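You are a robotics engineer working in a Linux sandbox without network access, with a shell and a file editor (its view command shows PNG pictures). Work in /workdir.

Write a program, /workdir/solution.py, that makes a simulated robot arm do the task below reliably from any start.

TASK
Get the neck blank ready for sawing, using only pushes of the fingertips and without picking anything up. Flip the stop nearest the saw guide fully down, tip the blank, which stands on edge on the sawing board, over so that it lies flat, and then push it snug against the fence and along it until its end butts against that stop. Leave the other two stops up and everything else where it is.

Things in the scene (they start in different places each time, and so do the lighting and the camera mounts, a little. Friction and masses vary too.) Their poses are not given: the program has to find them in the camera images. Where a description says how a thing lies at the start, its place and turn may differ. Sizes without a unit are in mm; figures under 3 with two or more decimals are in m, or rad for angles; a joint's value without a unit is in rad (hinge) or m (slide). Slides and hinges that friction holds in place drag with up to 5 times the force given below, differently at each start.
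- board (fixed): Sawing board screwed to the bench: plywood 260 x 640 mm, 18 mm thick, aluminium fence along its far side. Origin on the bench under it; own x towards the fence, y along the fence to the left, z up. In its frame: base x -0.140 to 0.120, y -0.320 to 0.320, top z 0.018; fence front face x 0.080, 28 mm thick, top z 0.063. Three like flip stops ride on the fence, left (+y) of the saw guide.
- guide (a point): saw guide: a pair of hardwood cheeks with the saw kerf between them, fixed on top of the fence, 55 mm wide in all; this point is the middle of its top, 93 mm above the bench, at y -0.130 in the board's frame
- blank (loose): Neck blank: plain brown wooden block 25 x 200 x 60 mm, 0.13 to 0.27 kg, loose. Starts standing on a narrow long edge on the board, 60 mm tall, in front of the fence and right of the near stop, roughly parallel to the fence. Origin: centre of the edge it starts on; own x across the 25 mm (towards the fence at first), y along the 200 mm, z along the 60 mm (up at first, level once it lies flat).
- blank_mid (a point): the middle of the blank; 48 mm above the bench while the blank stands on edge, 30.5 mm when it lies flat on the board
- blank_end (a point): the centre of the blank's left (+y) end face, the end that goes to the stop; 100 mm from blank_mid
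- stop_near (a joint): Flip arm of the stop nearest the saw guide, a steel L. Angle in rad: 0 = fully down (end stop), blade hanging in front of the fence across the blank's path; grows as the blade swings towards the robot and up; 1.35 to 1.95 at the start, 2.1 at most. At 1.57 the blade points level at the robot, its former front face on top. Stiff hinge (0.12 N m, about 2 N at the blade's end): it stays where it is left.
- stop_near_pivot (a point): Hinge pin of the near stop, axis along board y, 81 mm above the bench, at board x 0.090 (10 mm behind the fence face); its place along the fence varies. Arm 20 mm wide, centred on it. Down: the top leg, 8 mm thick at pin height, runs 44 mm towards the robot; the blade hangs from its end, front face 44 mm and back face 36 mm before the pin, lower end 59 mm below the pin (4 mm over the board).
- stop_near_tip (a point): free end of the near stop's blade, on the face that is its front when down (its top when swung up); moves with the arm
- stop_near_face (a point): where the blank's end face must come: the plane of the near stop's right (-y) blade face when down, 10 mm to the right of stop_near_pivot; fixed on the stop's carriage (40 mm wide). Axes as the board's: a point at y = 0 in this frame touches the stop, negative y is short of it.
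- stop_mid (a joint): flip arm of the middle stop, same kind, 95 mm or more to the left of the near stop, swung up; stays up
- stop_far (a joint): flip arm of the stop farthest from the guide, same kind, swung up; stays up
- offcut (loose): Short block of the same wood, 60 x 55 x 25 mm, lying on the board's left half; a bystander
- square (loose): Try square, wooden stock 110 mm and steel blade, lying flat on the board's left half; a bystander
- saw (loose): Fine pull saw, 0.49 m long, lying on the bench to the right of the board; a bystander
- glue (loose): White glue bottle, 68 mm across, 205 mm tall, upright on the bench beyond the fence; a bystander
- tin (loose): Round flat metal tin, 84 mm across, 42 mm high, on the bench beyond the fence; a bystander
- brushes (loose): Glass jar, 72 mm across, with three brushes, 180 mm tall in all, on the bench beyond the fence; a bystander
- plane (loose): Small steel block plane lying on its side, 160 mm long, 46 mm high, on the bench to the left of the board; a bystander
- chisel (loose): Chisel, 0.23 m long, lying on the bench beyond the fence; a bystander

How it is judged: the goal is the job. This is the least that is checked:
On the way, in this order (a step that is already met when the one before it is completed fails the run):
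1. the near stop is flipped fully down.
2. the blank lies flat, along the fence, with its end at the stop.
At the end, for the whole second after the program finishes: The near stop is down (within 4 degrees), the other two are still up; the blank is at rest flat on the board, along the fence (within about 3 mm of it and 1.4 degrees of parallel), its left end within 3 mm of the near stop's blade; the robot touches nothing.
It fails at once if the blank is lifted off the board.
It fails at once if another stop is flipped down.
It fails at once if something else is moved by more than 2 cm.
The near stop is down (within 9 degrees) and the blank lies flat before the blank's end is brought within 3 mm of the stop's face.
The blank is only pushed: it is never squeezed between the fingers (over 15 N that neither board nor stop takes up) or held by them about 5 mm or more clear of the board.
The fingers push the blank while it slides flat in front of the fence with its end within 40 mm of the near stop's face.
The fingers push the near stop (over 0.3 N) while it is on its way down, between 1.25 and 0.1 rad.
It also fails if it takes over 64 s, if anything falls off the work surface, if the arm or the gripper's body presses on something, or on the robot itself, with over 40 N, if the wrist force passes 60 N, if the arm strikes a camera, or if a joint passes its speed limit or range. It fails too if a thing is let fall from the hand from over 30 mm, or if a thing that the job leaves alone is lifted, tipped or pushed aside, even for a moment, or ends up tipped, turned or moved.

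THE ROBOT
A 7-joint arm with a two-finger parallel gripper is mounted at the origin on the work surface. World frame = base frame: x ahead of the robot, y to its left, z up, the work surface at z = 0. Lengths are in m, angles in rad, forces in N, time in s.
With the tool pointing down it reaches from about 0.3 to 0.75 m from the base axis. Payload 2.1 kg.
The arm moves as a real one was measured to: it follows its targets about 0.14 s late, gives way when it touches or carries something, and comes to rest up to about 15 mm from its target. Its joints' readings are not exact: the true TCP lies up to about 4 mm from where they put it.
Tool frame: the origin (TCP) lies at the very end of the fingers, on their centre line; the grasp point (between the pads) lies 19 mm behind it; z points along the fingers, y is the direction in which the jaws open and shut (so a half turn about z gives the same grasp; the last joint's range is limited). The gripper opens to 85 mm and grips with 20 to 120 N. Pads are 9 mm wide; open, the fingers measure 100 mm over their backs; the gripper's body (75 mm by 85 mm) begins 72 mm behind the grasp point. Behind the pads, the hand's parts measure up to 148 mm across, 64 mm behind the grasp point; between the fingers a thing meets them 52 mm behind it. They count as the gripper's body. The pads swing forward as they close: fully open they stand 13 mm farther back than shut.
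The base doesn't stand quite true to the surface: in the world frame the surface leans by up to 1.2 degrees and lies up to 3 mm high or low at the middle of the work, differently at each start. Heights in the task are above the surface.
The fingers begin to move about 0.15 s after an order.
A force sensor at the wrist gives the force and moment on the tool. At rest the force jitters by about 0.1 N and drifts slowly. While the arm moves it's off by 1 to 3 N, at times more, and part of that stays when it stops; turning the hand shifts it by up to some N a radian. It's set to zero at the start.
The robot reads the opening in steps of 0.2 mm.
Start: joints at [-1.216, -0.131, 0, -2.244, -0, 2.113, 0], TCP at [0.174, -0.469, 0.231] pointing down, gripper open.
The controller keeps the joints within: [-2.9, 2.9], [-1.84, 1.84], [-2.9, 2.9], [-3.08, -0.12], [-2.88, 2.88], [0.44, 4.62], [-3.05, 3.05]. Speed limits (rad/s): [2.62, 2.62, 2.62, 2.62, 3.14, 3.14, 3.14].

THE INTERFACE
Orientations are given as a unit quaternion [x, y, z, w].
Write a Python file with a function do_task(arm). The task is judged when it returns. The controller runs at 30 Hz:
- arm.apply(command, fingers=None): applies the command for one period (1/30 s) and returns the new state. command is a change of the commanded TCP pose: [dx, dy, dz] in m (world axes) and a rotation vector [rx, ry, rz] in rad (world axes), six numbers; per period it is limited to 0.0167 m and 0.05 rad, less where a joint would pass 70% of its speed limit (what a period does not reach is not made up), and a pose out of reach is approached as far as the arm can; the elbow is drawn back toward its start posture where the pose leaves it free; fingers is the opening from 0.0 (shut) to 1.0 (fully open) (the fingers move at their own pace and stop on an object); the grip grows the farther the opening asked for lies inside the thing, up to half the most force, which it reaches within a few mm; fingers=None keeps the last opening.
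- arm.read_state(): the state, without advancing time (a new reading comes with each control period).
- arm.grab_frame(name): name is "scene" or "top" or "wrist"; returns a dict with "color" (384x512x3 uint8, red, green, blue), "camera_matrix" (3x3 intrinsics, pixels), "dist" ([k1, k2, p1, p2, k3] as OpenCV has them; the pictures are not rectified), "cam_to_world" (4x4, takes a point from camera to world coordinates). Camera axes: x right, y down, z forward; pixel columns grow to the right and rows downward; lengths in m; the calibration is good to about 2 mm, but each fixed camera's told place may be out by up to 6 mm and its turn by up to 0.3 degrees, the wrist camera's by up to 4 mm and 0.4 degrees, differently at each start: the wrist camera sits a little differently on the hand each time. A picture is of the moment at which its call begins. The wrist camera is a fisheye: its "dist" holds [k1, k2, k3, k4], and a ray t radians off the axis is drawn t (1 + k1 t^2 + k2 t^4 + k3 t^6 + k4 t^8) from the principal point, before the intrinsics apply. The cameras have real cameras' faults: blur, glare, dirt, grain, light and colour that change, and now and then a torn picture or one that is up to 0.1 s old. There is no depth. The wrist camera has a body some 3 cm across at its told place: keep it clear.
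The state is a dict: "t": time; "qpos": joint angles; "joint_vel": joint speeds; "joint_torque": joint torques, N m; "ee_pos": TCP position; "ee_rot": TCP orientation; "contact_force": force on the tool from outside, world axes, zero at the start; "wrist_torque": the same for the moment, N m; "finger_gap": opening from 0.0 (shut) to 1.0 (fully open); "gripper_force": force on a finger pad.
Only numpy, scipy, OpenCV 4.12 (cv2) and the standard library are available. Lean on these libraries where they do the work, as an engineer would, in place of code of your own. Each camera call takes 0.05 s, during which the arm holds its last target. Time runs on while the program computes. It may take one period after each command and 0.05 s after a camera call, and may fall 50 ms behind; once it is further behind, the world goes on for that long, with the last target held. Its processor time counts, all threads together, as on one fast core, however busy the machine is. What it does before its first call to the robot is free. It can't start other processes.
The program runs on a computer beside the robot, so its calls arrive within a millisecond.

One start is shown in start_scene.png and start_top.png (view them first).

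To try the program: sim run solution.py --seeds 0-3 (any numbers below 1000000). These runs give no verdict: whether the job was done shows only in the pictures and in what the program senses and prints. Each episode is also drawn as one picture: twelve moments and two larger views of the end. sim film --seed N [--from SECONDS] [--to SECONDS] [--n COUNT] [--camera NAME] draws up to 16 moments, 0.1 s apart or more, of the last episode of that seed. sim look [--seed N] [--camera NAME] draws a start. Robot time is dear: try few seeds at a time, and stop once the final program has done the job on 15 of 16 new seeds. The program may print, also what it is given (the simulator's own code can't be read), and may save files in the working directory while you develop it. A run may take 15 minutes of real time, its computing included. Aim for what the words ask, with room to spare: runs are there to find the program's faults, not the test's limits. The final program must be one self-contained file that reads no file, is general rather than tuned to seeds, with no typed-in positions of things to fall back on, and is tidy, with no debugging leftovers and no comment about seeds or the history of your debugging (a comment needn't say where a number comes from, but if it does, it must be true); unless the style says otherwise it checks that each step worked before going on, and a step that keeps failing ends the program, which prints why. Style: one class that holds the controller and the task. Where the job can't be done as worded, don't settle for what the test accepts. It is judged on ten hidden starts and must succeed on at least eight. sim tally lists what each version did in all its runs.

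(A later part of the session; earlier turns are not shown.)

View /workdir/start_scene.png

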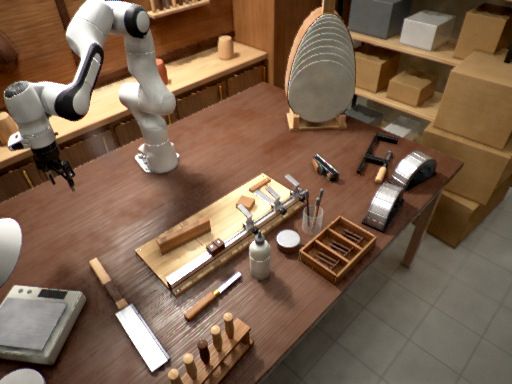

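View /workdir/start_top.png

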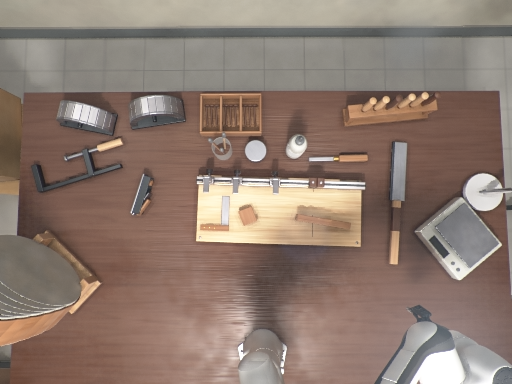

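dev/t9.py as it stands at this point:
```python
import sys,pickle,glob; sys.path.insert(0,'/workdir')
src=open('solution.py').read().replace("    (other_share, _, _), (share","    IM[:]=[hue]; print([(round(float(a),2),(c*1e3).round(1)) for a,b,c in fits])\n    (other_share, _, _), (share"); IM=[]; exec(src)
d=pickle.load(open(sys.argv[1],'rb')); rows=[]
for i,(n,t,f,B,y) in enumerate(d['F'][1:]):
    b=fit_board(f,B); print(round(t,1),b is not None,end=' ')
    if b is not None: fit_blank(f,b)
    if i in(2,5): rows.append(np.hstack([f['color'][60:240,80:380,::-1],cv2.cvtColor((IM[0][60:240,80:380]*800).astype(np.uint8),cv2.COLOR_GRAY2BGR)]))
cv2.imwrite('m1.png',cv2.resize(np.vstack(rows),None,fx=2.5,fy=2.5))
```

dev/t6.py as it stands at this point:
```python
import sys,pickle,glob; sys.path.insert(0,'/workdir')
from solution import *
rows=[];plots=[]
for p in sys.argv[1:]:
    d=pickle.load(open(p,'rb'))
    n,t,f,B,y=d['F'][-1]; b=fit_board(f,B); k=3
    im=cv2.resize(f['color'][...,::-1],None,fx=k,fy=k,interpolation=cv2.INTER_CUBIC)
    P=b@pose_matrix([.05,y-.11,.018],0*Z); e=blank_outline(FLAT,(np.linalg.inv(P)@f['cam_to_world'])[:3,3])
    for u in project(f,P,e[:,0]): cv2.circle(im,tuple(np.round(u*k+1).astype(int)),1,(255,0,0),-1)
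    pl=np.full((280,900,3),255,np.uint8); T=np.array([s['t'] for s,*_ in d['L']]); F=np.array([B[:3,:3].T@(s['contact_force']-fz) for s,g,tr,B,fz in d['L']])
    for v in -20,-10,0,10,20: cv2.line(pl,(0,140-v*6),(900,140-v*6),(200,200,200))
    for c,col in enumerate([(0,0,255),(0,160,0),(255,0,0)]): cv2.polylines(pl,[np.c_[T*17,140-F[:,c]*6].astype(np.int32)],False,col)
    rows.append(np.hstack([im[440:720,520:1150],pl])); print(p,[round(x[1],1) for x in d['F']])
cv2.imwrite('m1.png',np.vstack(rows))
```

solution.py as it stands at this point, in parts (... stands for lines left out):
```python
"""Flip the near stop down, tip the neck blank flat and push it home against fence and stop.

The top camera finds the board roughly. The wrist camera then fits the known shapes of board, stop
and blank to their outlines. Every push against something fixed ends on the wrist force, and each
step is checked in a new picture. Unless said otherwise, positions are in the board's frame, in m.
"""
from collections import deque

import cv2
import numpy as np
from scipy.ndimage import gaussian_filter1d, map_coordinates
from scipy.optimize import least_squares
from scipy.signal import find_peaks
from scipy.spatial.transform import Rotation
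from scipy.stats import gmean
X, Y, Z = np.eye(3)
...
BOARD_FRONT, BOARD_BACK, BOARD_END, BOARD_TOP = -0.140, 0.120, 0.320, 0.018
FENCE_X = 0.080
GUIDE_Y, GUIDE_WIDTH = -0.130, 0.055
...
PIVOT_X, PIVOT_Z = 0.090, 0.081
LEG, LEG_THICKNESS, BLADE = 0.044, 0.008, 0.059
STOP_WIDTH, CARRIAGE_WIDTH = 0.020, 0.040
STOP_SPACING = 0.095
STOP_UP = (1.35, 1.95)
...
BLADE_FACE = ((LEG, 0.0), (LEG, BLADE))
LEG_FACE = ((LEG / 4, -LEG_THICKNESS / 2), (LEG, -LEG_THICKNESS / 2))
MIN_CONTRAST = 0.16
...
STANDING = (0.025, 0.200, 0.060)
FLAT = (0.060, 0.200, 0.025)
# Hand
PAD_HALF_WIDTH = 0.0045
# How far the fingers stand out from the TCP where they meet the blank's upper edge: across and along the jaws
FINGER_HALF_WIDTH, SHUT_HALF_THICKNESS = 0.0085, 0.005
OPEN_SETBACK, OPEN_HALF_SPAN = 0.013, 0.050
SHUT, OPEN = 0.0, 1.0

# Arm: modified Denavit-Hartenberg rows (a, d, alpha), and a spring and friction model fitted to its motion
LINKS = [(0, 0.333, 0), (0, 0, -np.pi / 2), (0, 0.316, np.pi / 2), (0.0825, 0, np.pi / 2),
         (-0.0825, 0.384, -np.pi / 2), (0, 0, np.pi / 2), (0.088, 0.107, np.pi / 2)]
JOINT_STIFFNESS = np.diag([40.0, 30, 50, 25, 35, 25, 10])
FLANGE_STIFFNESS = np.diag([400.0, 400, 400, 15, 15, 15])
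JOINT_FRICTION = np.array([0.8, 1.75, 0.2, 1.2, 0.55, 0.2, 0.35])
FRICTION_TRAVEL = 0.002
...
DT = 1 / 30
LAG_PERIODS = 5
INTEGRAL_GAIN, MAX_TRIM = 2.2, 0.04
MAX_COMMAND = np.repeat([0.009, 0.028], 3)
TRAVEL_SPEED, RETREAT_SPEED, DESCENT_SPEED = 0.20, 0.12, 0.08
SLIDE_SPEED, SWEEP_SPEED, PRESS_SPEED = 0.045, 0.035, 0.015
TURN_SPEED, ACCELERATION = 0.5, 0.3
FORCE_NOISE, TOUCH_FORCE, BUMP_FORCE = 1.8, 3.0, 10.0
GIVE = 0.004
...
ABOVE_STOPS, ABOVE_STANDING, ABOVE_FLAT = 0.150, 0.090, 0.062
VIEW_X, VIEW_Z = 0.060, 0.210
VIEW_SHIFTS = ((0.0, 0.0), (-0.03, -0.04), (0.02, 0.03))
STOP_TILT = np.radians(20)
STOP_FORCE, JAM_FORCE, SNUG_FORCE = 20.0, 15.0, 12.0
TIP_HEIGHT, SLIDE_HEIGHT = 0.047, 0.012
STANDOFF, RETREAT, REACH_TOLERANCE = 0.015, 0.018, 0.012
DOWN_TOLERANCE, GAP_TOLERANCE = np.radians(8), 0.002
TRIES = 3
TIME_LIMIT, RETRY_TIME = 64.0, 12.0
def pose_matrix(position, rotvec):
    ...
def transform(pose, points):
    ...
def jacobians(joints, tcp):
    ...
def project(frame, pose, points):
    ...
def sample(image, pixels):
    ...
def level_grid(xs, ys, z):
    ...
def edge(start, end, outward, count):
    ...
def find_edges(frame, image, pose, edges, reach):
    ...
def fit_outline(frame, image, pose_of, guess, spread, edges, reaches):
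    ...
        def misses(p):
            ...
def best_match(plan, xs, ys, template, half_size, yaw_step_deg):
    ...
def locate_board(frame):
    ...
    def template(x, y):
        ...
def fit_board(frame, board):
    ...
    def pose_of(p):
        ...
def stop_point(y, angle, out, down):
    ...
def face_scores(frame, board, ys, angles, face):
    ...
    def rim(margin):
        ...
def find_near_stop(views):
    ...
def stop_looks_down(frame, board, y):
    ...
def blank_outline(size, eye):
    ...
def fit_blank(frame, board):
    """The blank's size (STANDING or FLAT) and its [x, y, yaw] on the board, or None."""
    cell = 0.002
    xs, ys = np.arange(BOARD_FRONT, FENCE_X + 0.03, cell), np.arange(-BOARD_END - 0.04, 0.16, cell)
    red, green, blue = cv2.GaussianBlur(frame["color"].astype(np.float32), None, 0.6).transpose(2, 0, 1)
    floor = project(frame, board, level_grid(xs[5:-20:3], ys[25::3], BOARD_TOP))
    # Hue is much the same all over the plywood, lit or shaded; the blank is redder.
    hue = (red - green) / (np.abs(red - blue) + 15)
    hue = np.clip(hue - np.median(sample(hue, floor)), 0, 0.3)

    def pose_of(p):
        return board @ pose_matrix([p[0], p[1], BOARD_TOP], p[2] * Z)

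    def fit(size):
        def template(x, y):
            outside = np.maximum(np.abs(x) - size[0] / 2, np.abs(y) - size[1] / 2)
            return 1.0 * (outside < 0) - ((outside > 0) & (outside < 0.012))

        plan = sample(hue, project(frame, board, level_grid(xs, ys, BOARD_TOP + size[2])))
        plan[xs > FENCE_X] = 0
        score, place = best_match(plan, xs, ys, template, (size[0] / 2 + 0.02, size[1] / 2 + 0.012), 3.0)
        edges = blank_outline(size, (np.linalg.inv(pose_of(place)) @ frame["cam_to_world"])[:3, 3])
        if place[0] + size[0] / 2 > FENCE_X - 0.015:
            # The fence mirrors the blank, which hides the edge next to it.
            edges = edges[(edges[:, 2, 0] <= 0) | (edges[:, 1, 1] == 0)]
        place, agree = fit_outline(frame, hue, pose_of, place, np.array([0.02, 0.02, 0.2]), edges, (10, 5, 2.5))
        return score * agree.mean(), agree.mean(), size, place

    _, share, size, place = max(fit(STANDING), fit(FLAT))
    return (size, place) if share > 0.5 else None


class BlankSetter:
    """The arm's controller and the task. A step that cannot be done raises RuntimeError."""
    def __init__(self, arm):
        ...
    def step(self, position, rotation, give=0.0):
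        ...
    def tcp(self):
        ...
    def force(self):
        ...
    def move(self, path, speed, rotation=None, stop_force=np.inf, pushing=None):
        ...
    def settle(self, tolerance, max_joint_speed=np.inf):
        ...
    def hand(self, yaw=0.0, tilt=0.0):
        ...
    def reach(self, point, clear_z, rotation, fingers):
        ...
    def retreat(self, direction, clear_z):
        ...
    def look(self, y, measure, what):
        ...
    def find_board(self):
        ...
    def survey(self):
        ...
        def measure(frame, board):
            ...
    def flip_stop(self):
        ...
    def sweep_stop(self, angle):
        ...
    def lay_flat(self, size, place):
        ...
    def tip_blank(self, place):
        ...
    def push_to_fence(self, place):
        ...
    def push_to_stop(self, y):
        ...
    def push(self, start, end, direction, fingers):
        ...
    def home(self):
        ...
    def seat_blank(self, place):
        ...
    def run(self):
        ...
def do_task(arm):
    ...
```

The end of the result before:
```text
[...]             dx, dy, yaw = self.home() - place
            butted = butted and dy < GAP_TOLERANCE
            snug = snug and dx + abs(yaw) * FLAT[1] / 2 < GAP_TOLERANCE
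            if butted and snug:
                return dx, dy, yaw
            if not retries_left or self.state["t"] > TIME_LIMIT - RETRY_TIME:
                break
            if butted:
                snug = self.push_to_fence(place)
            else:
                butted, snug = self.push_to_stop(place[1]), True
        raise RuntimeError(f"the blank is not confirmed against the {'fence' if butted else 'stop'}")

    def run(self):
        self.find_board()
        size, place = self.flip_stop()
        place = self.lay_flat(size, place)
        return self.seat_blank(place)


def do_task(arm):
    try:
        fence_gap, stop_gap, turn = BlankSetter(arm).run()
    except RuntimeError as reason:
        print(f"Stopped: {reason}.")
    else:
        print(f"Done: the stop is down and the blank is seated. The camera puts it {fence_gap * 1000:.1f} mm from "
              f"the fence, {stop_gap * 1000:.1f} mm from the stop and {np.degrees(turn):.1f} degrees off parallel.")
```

```bash
cd /workdir; python3 - <<'E'
s=open('solution.py').read()
s=s.replace("and a spring and friction model fitted to its motion","and an approximate model of its springs and friction")
s=s.replace('''ends on the wrist force, and each
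step is checked in a new picture. Unless said otherwise, positions are in the board's frame, in m.''','''ends on the wrist force, and flipping,
tipping and seating are each checked in a new picture. Unless said otherwise, positions are in the
board's frame, in m.''')
open('solution.py','w').write(s)
E
md5sum solution.py; sim run solution.py --seeds 100-107
```

```text
ccf0f147b1cfcbe7f5e14f9c60fc656f  solution.py
seed 100: ran (48.88 s, 0.18 s of it while the program computed)
  peaks (forces smoothed over 0.04 s; joint_speed as a share of its limit): {'wrist_N': 22.17, 'joint_speed': 0.29}
  printed:
    Done: the stop is down and the blank is seated. The camera puts it -1.0 mm from the fence, -0.3 mm from the stop and -0.0 degrees off parallel.
seed 101: ran (50.45 s, 0.18 s of it while the program computed)
  peaks (forces smoothed over 0.04 s; joint_speed as a share of its limit): {'wrist_N': 21.28, 'joint_speed': 0.56}
  printed:
    Done: the stop is down and the blank is seated. The camera puts it -0.6 mm from the fence, -0.3 mm from the stop and 0.2 degrees off parallel.
seed 102: ran (49.5 s, 0.2 s of it while the program computed)
  peaks (forces smoothed over 0.04 s; joint_speed as a share of its limit): {'wrist_N': 23.98, 'joint_speed': 0.32}
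  printed:
    Done: the stop is down and the blank is seated. The camera puts it -1.5 mm from the fence, 0.0 mm from the stop and 0.1 degrees off parallel.
seed 103: ran (48.33 s, 0.19 s of it while the program computed)
  peaks (forces smoothed over 0.04 s; joint_speed as a share of its limit): {'wrist_N': 21.01, 'joint_speed': 0.39}
  printed:
    Done: the stop is down and the blank is seated. The camera puts it -1.4 mm from the fence, 0.0 mm from the stop and 0.1 degrees off parallel.
seed 104: ran (50.4 s, 0.17 s of it while the program computed)
  peaks (forces smoothed over 0.04 s; joint_speed as a share of its limit): {'wrist_N': 20.42, 'joint_speed': 0.26}
  printed:
    Done: the stop is down and the blank is seated. The camera puts it -0.6 mm from the fence, -0.6 mm from the stop and 0.1 degrees off parallel.
seed 105: ran (58.86 s, 0.14 s of it while the program computed)
  peaks (forces smoothed over 0.04 s; joint_speed as a share of its limit): {'wrist_N': 20.18, 'joint_speed': 0.27}
  printed:
    Stopped: the blank is not confirmed against the fence.
seed 106: ran (48.93 s, 0.13 s of it while the program computed)
  peaks (forces smoothed over 0.04 s; joint_speed as a share of its limit): {'wrist_N': 24.39, 'joint_speed': 0.33}
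  printed:
    Done: the stop is down and the blank is seated. The camera puts it -0.9 mm from the fence, -0.0 mm from the stop and -0.2 degrees off parallel.
seed 107: ran (50.53 s, 0.17 s of it while the program computed)
  peaks (forces smoothed over 0.04 s; joint_speed as a share of its limit): {'wrist_N': 24.44, 'joint_speed': 0.33}
  printed:
    Done: the stop is down and the blank is seated. The camera puts it -0.4 mm from the fence, -0.9 mm from the stop and 0.2 degrees off parallel.
seed 100 drawn, picture: /workdir/pics/film_28_100.png
seed 101 drawn, picture: /workdir/pics/film_28_101.png
seed 102 drawn, picture: /workdir/pics/film_28_102.png
seed 103 drawn, picture: /workdir/pics/film_28_103.png
seed 104 drawn, picture: /workdir/pics/film_28_104.png
seed 105 drawn, picture: /workdir/pics/film_28_105.png
seed 106 drawn, picture: /workdir/pics/film_28_106.png
seed 107 drawn, picture: /workdir/pics/film_28_107.png
8 run
```

```bash
cd /workdir; cat solution.py dev/wrap.py > dev/run.py; sim run dev/run.py --seeds 105; f=$(ls -t data/r_* | head -1); python3 dev/t9.py $f 2>&1 | tail -1; python3 dev/t6.py $f; cp m1.png m2.png; python3 - $f <<'E'
import sys,pickle,glob; sys.path.insert(0,'/workdir')
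from solution import *
d=pickle.load(open(sys.argv[1],'rb')); rows=[]
for n,t,f,B,y in d['F'][1:]:
    b=fit_board(f,B); r=fit_blank(f,b); print(round(t,1),y,r and r[1]*[1e3,1e3,57.3],(b[:3,3]*1e3).round(1),np.degrees(Rotation.from_matrix(b[:3,:3]).as_rotvec()).round(2))
red, green, blue = cv2.GaussianBlur(f["color"].astype(np.float32), None, 0.6).transpose(2, 0, 1)
hue = (red - green) / (np.abs(red - blue) + 15)
im=np.vstack([f['color'][50:250,100:480,::-1],cv2.cvtColor(np.clip(hue[50:250,100:480]*300,0,255).astype(np.uint8),cv2.COLOR_GRAY2BGR)])
im=cv2.resize(im,None,fx=3,fy=3,interpolation=cv2.INTER_CUBIC); m=cv2.imread('m2.png')
cv2.imwrite('m1.png',np.vstack([m,np.pad(im,((0,0),(0,m.shape[1]-im.shape[1]),(0,0)))]))
E
```

View /workdir/m1.png

```text
seed 105: ran (58.62 s, 0.7 s of it while the program computed)
  peaks (forces smoothed over 0.04 s; joint_speed as a share of its limit): {'wrist_N': 20.05, 'joint_speed': 0.27}
  printed:
    Stopped: the blank is not confirmed against the fence.
    /workdir/data/r_0.469_0.151.pkl
seed 105 drawn, picture: /workdir/pics/film_29_105.png
1 run
IndexError: list index out of range
data/r_0.469_0.151.pkl [0.1, 5.3, 7.9, 19.3, 27.0, 27.1, 49.0, 57.1, 57.2]
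5.3 None [ -43.735007   -167.86317297    4.88514937] [469.  151.4   3.8] [-0.37  0.18  0.41]
7.9 None [ -43.98514711 -168.56833434    4.8476183 ] [470.4 152.1   4.4] [-0.4   0.21  0.42]
19.3 0.008500000000000077 [ -45.11291138 -167.74508033    3.96779276] [468.9 151.5   3.9] [-0.3   0.31  0.41]
27.0 0.008500000000000077 None [468.7 151.2   3.9] [-0.29  0.28  0.41]
27.1 0.008500000000000077 [  -2.89483928 -163.4958913     4.91271876] [468.8 151.2   3.7] [-0.29  0.3   0.4 ]
49.0 0.008500000000000077 [ 47.51910595 -85.00697785   0.16583888] [468.7 151.3   3.7] [-0.31  0.24  0.43]
57.1 0.008500000000000077 None [468.8 151.3   3.7] [-0.29  0.32  0.41]
57.2 0.008500000000000077 [ 31.62329476 -83.41319563  -2.12005926] [468.7 151.3   3.9] [-0.3   0.16  0.44]
```

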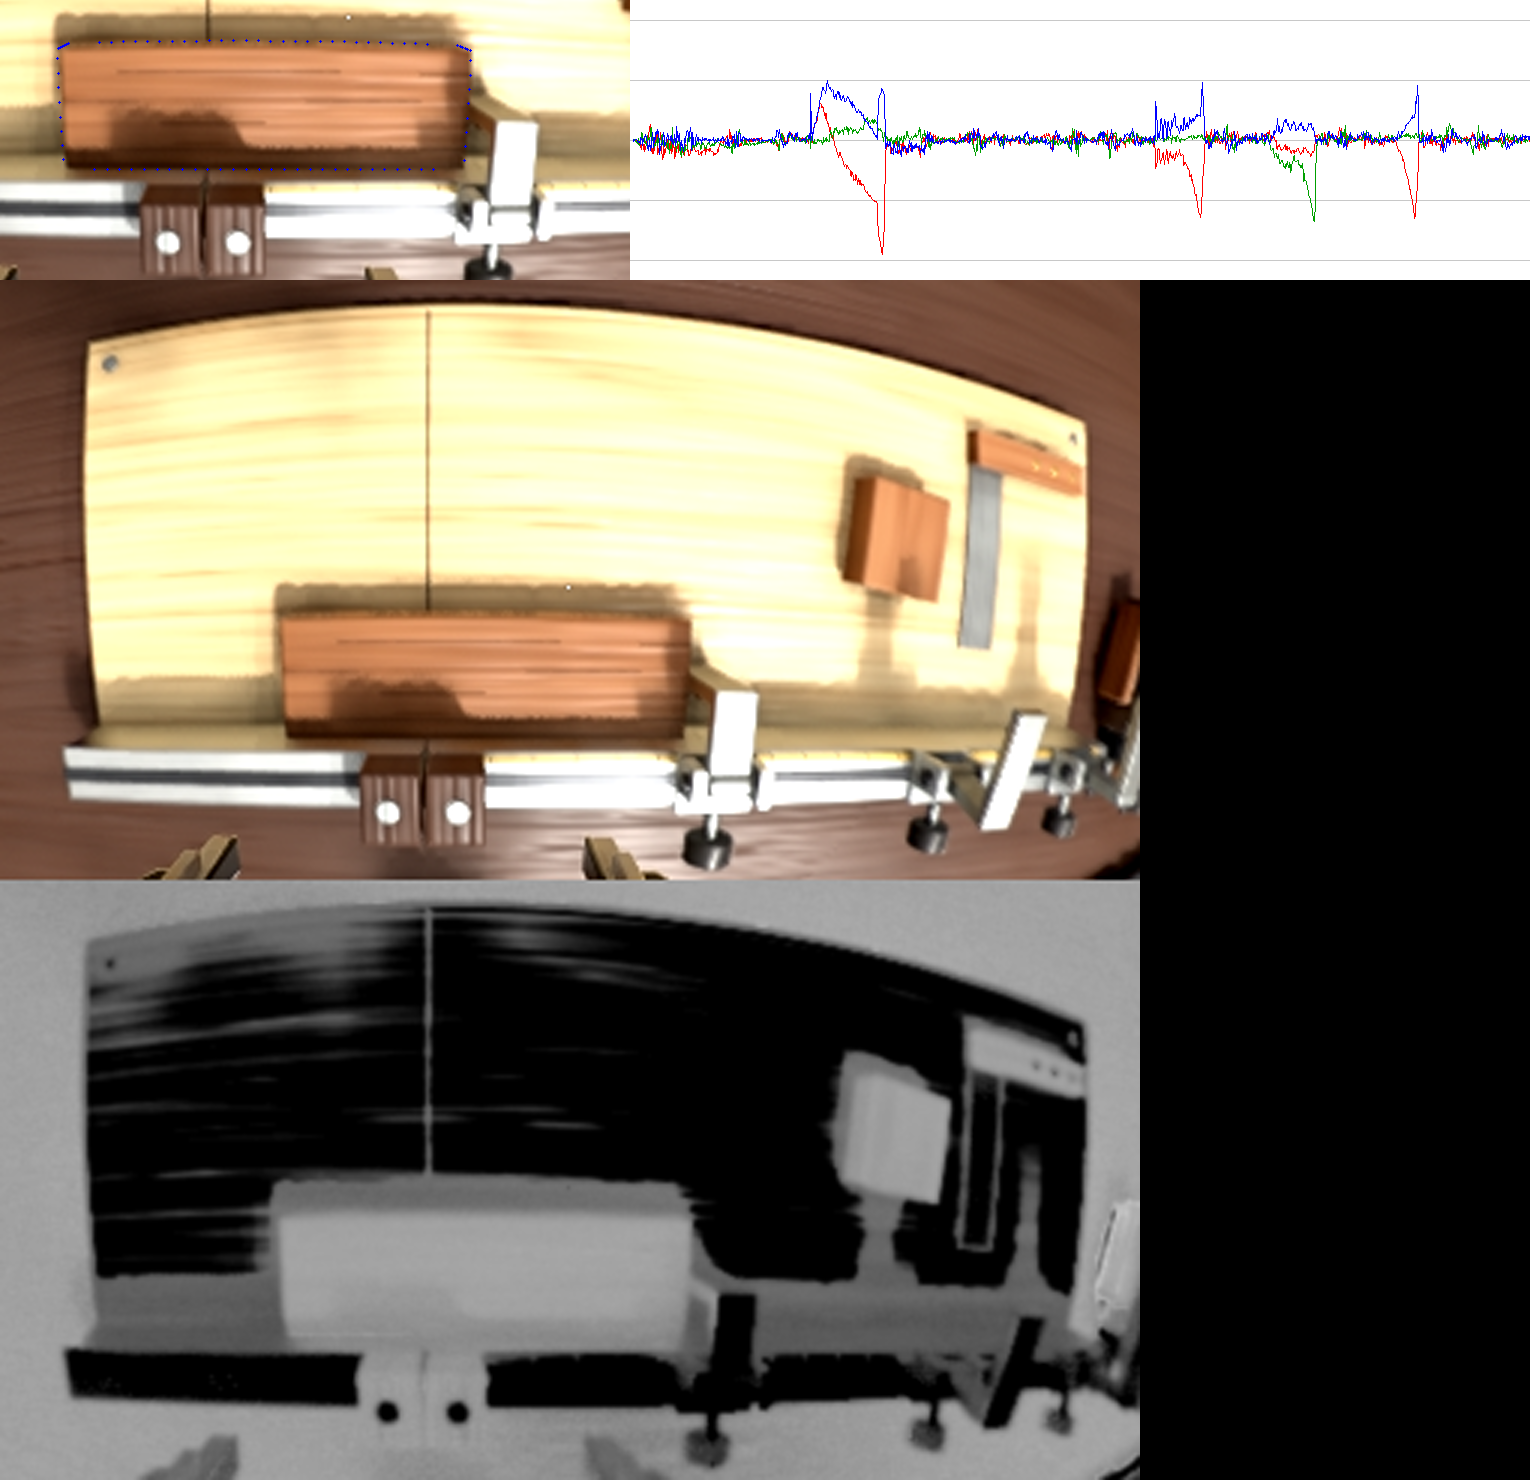

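```bash
cd /workdir; cp solution.py dev/v1.py; python3 - <<'E'
s=open('solution.py').read()
a='''    hue = np.clip(hue - np.median(sample(hue, floor)), 0, 0.3)
'''
assert a in s
s=s.replace(a,'''    hues, reds = sample(hue, floor), sample(red, floor)
    # Overexposed pixels have lost their hue and are no guide to the plywood's.
    exposed = reds <= max(240, np.percentile(reds, 15))
    hue = np.clip(hue - max(np.median(hues), np.percentile(hues[exposed], 35)), 0, 0.3)
''')
open('solution.py','w').write(s)
E
cat > dev/t10.py <<'E'
import sys,pickle,glob; sys.path.insert(0,'/workdir')
src=open('solution.py').read().replace("    _, share, size, place = max(fit(STANDING), fit(FLAT))","    _, share, size, place = max(fit(STANDING), fit(FLAT)); IM[:]=[hue,share]"); IM=[]; exec(src)
I=[]
for gain in 1,1.35,1.7:
  print('gain',gain)
  for p in sorted(glob.glob('data/r_*')):
    d=pickle.load(open(p,'rb')); o=[]; Fs=[x for x in d['F'][1:] if x[4] is not None]
    for n,t,f,B,y in Fs[:2]+Fs[-1:] if '151' not in p else Fs:
        f=dict(f,color=np.clip(f['color']*float(gain),0,255).astype(np.uint8))
        b=fit_board(f,B); r=b is not None and fit_blank(f,b)
        o.append(f"{'SF'[r[0]==FLAT]} {IM[1]:.2f} {r[1][0]*1e3:5.1f} {(r[1][1]-y+.11)*1e3:5.1f} {np.degrees(r[1][2]):4.1f}" if r else f'   none {b is not None}     ')
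    print(p[7:12],' | '.join(o))
E
python3 dev/t10.py
```

```text
gain 1
0.459 S 0.94 -45.1 -75.3 -7.5 | F 1.00  -2.9 -80.4 -7.4 | F 0.96  51.8  -0.6  0.2
0.469 S 1.00 -44.0 -67.0  5.0 | F 1.00  -2.1 -62.4  5.1 | F 1.00  -2.1 -62.3  5.0 | F 1.00  50.8   0.7  0.2 | F 1.00  50.2   0.8 -0.1 | F 0.96  50.7   0.8  0.0
0.472 S 0.73 -53.6 -95.4 -1.3 | F 0.81 -11.6 -96.7 -0.8 | F 0.73  50.8   1.0  0.7
0.478 S 0.98 -51.8 -80.3 -4.5 | S 0.70 -52.3 -80.2 -4.6 | F 0.96  51.1   0.0  0.0
0.494 S 1.00 -31.1 -83.8 -5.5 | F 1.00  11.2 -87.3 -5.4 | F 1.00  50.6   0.3  0.1
0.503 S 1.00 -38.4 -97.5  0.7 | F 1.00   4.3 -96.8  0.8 | F 1.00  50.5   0.9  0.0
0.508 S 0.75 -51.1 -54.9  7.0 | F 1.00  -9.5 -49.9  6.8 | F 0.98  51.5   1.2  0.2
0.523 S 1.00 -30.5 -85.7  8.5 | F 1.00  11.7 -79.3  8.6 | F 0.91  50.7   1.1  0.1
0.526 S 0.99 -30.4 -58.3  1.9 | F 1.00  11.7 -57.1  1.7 | F 1.00  50.9   0.9 -0.3
0.537 S 1.00 -49.0 -71.1 -3.7 | F 1.00  -5.9 -73.7 -3.5 | F 0.91  50.9   1.4 -0.2
0.562 S 0.61 -46.5 -92.1  4.3 | F 1.00  -4.9 -88.6  4.0 | F 1.00  51.3  -0.2  0.2
0.574 S 0.65 -48.6 -71.1  2.4 | F 1.00  -6.5 -69.3  2.5 | F 1.00  50.8   0.8 -0.1
gain 1.35
0.459 S 0.96 -45.0 -75.3 -7.5 | F 1.00  -3.0 -80.4 -7.4 | F 0.93  51.7  -0.5  0.1
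0.469    none True      | F 0.64  -3.1 -61.6  4.6 | F 0.71  -2.9 -61.7  4.7 | F 1.00  50.3   0.5  0.2 | F 0.98  49.9   0.6 -0.1 | F 0.96  50.1   0.6 -0.1
0.472 S 0.67 -53.0 -95.8 -1.6 | F 0.56  -8.2 -96.8  3.2 | F 0.66  53.7   1.0  1.7
0.478 S 0.99 -51.7 -80.1 -4.3 | S 0.73 -52.3 -80.1 -4.5 | F 0.96  51.1  -0.1  0.0
0.494 S 1.00 -31.3 -84.1 -5.4 | F 1.00  11.8 -87.8 -5.5 | F 0.82  51.3   1.5  0.2
0.503 S 0.60 -38.2 -98.3  0.5 | F 0.85   4.7 -97.0  0.5 | F 0.70  54.6   3.2  0.7
0.508    none True      | F 1.00  -7.8 -50.1  6.8 | F 0.66  40.3  -8.8 -1.9
0.523 S 1.00 -30.5 -85.7  8.4 | F 1.00  11.7 -79.4  8.5 | F 0.95  50.4   0.9  0.0
0.526 S 0.67 -30.2 -58.6  2.0 | F 0.68  12.7 -57.2  2.0 | F 1.00  53.0   1.3  1.1
0.537 S 1.00 -48.8 -71.1 -3.6 | F 1.00  -5.9 -73.8 -3.4 | F 0.95  50.7   1.1 -0.1
0.562 S 0.55 -45.8 -92.9  4.2 |    none True      | F 0.71  53.1   1.7 -0.0
0.574 S 0.83 -49.0 -71.0  2.0 |    none True      | F 0.79  53.3   2.9 -0.4
gain 1.7
0.459 S 0.99 -45.0 -75.3 -7.5 | F 0.99  -3.1 -80.4 -7.5 | F 0.95  51.5  -0.4  0.1
0.469    none True      | F 0.65 -12.7 -63.4  4.3 | F 0.64 -13.1 -63.4  4.7 |    none False      |    none False      |    none False     
0.472    none True      |    none True      |    none True     
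0.478 S 0.99 -51.4 -80.2 -4.1 | S 0.70 -52.0 -80.0 -4.2 | F 0.98  50.8  -0.2  0.0
0.494 S 0.99 -30.8 -85.2 -5.2 |    none True      |    none True     
0.503 F 0.79 -19.8 -86.0  0.5 |    none True      | F 0.88  51.0   0.5  0.1
0.508 F 0.75 -35.4 -69.3  6.8 | F 0.69   2.8 -52.9  6.7 | F 0.71  51.7  -7.3  0.3
0.523 S 1.00 -30.4 -85.9  8.4 | F 1.00  11.8 -79.3  8.6 | F 0.91  50.5   1.4 -0.2
0.526    none True      |    none False      |    none True     
0.537 S 1.00 -48.7 -71.2 -3.6 | F 1.00  -6.0 -74.0 -3.4 | F 0.89  50.4   0.7 -0.2
0.562    none True      |    none True      | F 0.89  52.2  -0.1  0.0
0.574 S 0.61 -50.5 -71.6  2.4 | F 0.82  -6.1 -69.2  2.4 | F 0.59  54.6  46.4  1.1
```

```bash
cd /workdir; md5sum solution.py; sim run solution.py --seeds 200-207 | grep -v "printed:\|drawn"
```

```text
ef0a359ecc66f5c3ecdcbbf918d4912c  solution.py
seed 200: ran (50.71 s, 0.17 s of it while the program computed)
  peaks (forces smoothed over 0.04 s; joint_speed as a share of its limit): {'wrist_N': 22.15, 'joint_speed': 0.28}
    Done: the stop is down and the blank is seated. The camera puts it -1.4 mm from the fence, -0.3 mm from the stop and -0.5 degrees off parallel.
seed 201: ran (50.07 s, 0.23 s of it while the program computed)
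  peaks (forces smoothed over 0.04 s; joint_speed as a share of its limit): {'wrist_N': 21.46, 'joint_speed': 0.32}
    Done: the stop is down and the blank is seated. The camera puts it -0.4 mm from the fence, -0.6 mm from the stop and 0.1 degrees off parallel.
seed 202: ran (49.72 s, 0.18 s of it while the program computed)
  peaks (forces smoothed over 0.04 s; joint_speed as a share of its limit): {'wrist_N': 21.25, 'joint_speed': 0.35}
    Done: the stop is down and the blank is seated. The camera puts it -0.7 mm from the fence, -0.4 mm from the stop and -0.1 degrees off parallel.
seed 203: ran (49.29 s, 0.19 s of it while the program computed)
  peaks (forces smoothed over 0.04 s; joint_speed as a share of its limit): {'wrist_N': 21.69, 'joint_speed': 0.29}
    Done: the stop is down and the blank is seated. The camera puts it -0.8 mm from the fence, -1.1 mm from the stop and -0.0 degrees off parallel.
seed 204: ran (48.6 s, 0.17 s of it while the program computed)
  peaks (forces smoothed over 0.04 s; joint_speed as a share of its limit): {'wrist_N': 20.42, 'joint_speed': 0.33}
    Done: the stop is down and the blank is seated. The camera puts it -0.8 mm from the fence, 1.1 mm from the stop and 0.1 degrees off parallel.
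seed 205: ran (49.68 s, 0.15 s of it while the program computed)
  peaks (forces smoothed over 0.04 s; joint_speed as a share of its limit): {'wrist_N': 24.76, 'joint_speed': 0.34}
    Done: the stop is down and the blank is seated. The camera puts it -1.5 mm from the fence, 0.5 mm from the stop and -0.1 degrees off parallel.
seed 206: ran (51.37 s, 0.17 s of it while the program computed)
  peaks (forces smoothed over 0.04 s; joint_speed as a share of its limit): {'wrist_N': 20.41, 'joint_speed': 0.29}
    Done: the stop is down and the blank is seated. The camera puts it -2.3 mm from the fence, -0.9 mm from the stop and 0.1 degrees off parallel.
seed 207: ran (50.11 s, 0.17 s of it while the program computed)
  peaks (forces smoothed over 0.04 s; joint_speed as a share of its limit): {'wrist_N': 25.85, 'joint_speed': 0.32}
    Done: the stop is down and the blank is seated. The camera puts it -1.5 mm from the fence, 0.6 mm from the stop and -0.1 degrees off parallel.
8 run
```

```bash
cd /workdir; sim run solution.py --seeds 208-215 | grep -v "printed:\|drawn"; python3 - <<'E'
import cv2,glob,numpy as np
W=[];T=[]
for s in range(200,216):
    im=cv2.imread(glob.glob(f'pics/film_*_{s}.png')[0])
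    w=cv2.resize(im[790:960,200:530],None,fx=1.2,fy=1.2,interpolation=cv2.INTER_CUBIC); cv2.putText(w,str(s),(3,14),0,.5,(255,255,0)); W.append(w)
    T.append(np.hstack([im[45:225,60:250],im[495:675,960:1150]]))
cv2.imwrite('m1.png',np.vstack([np.hstack(W[i:i+4]) for i in range(0,16,4)]))
cv2.imwrite('m2.png',np.vstack([np.hstack(T[i:i+4]) for i in range(0,16,4)]))
E
sim tally
```

View /workdir/m1.png

View /workdir/m2.png

```text
seed 208: ran (52.12 s, 0.18 s of it while the program computed)
  peaks (forces smoothed over 0.04 s; joint_speed as a share of its limit): {'wrist_N': 25.13, 'joint_speed': 0.26}
    Done: the stop is down and the blank is seated. The camera puts it -1.3 mm from the fence, -1.5 mm from the stop and 0.2 degrees off parallel.
seed 209: ran (49.41 s, 0.21 s of it while the program computed)
  peaks (forces smoothed over 0.04 s; joint_speed as a share of its limit): {'wrist_N': 24.51, 'joint_speed': 0.29}
    Done: the stop is down and the blank is seated. The camera puts it -0.6 mm from the fence, 0.5 mm from the stop and 0.2 degrees off parallel.
seed 210: ran (49.95 s, 0.18 s of it while the program computed)
  peaks (forces smoothed over 0.04 s; joint_speed as a share of its limit): {'wrist_N': 21.79, 'joint_speed': 0.28}
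    Done: the stop is down and the blank is seated. The camera puts it -1.3 mm from the fence, -1.1 mm from the stop and 0.3 degrees off parallel.
seed 211: ran (50.32 s, 0.18 s of it while the program computed)
  peaks (forces smoothed over 0.04 s; joint_speed as a share of its limit): {'wrist_N': 21.65, 'joint_speed': 0.52}
    Done: the stop is down and the blank is seated. The camera puts it -0.7 mm from the fence, -1.5 mm from the stop and -0.0 degrees off parallel.
seed 212: ran (47.59 s, 0.16 s of it while the program computed)
  peaks (forces smoothed over 0.04 s; joint_speed as a share of its limit): {'wrist_N': 20.93, 'joint_speed': 0.38}
    Done: the stop is down and the blank is seated. The camera puts it -1.1 mm from the fence, -0.1 mm from the stop and 0.1 degrees off parallel.
seed 213: ran (50.39 s, 0.16 s of it while the program computed)
  peaks (forces smoothed over 0.04 s; joint_speed as a share of its limit): {'wrist_N': 21.17, 'joint_speed': 0.27}
    Done: the stop is down and the blank is seated. The camera puts it -0.6 mm from the fence, -0.7 mm from the stop and -0.2 degrees off parallel.
seed 214: ran (51.63 s, 0.41 s of it while the program computed)
  peaks (forces smoothed over 0.04 s; joint_speed as a share of its limit): {'wrist_N': 23.92, 'joint_speed': 0.33}
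    Stopped: the stop or the blank has not stayed down.
seed 215: ran (49.09 s, 0.16 s of it while the program computed)
  peaks (forces smoothed over 0.04 s; joint_speed as a share of its limit): {'wrist_N': 24.57, 'joint_speed': 0.4}
    Done: the stop is down and the blank is seated. The camera puts it -0.7 mm from the fence, -0.5 mm from the stop and 0.2 degrees off parallel.
8 run
version 1, dev/p0.py: 1 runs, on seeds 1; peak wrist force 0 N, highest fall 0 mm, largest shift of a thing to be left alone 0 mm
version 2, dev/p1.py: 3 runs, on seeds 1-2,5; peak wrist force 1 N, highest fall 0 mm, largest shift of a thing to be left alone 0 mm
version 3, dev/run.py: 1 runs, on seeds 1; peak wrist force 20 N, highest fall 0 mm, largest shift of a thing to be left alone 0 mm
version 4, dev/run.py: 1 runs, on seeds 1; peak wrist force 22 N, highest fall 0 mm, largest shift of a thing to be left alone 0 mm
version 5, dev/run.py: 3 runs, on seeds 2-4; peak wrist force 26 N, highest fall 0 mm, largest shift of a thing to be left alone 0 mm
version 6, dev/run.py: 4 runs, on seeds 5-8; peak wrist force 24 N, highest fall 0 mm, largest shift of a thing to be left alone 0 mm
version 7, dev/run.py: 3 runs, on seeds 5,9-10; peak wrist force 27 N, highest fall 0 mm, largest shift of a thing to be left alone 0 mm
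version 8, dev/run.py: 2 runs, on seeds 9,11; peak wrist force 27 N, highest fall 0 mm, largest shift of a thing to be left alone 0 mm
version 9, dev/run.py: 2 runs, on seeds 9-10; peak wrist force 27 N, highest fall 0 mm, largest shift of a thing to be left alone 0 mm
version 10, solution.py: 8 runs, on seeds 100-107; peak wrist force 24 N, highest fall 0 mm, largest shift of a thing to be left alone 0 mm
version 11, dev/run.py: 1 runs, on seeds 105; peak wrist force 20 N, highest fall 0 mm, largest shift of a thing to be left alone 0 mm
version 12, solution.py as it stands: 16 runs, on seeds 200-215; peak wrist force 26 N, highest fall 0 mm, largest shift of a thing to be left alone 0 mm
```

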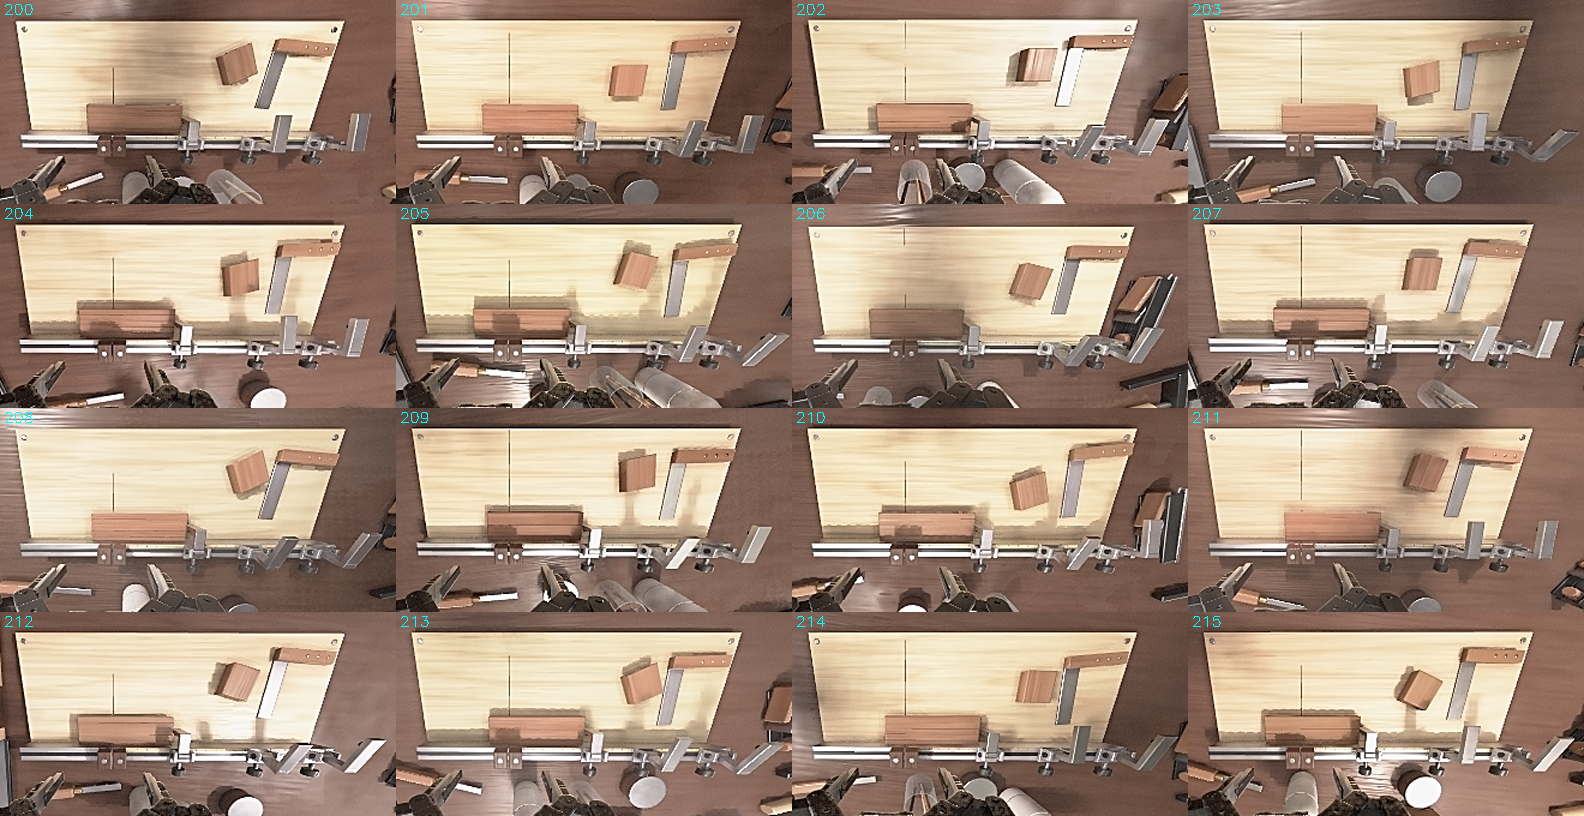

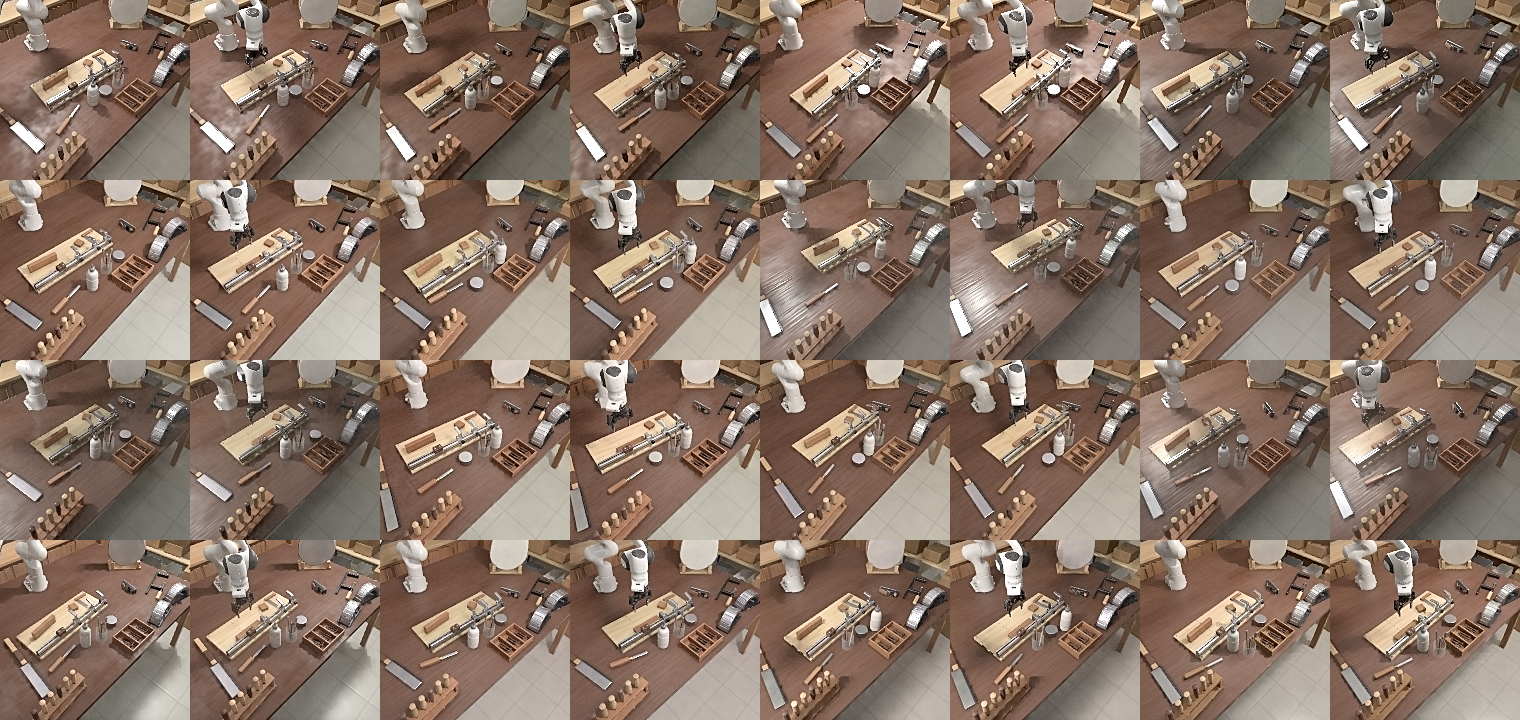

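```bash
cd /workdir; python3 - <<'E'
import cv2,glob,numpy as np
W=[]
for s in 214,213:
    im=cv2.imread(glob.glob(f'pics/film_*_{s}.png')[0])
    W.append(cv2.resize(im[855:935,250:450],None,fx=6,fy=6,interpolation=cv2.INTER_CUBIC))
cv2.imwrite('m1.png',np.vstack(W))
E
md5sum solution.py; grep -n "print\|open(\|seed" solution.py
```

View /workdir/m1.png

```text
ef0a359ecc66f5c3ecdcbbf918d4912c  solution.py
562:        print(f"Stopped: {reason}.")
564:        print(f"Done: the stop is down and the blank is seated. The camera puts it {fence_gap * 1000:.1f} mm from "
```

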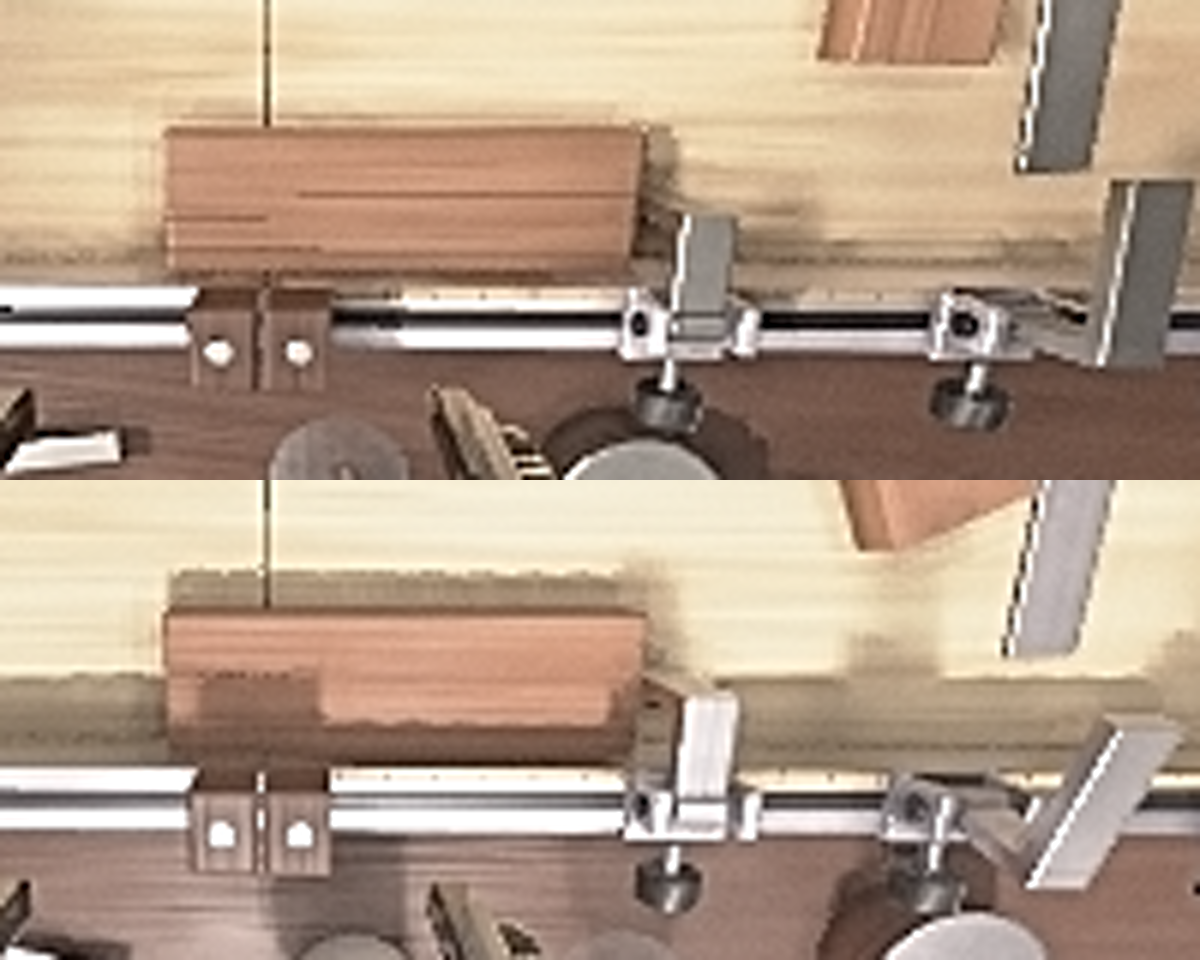

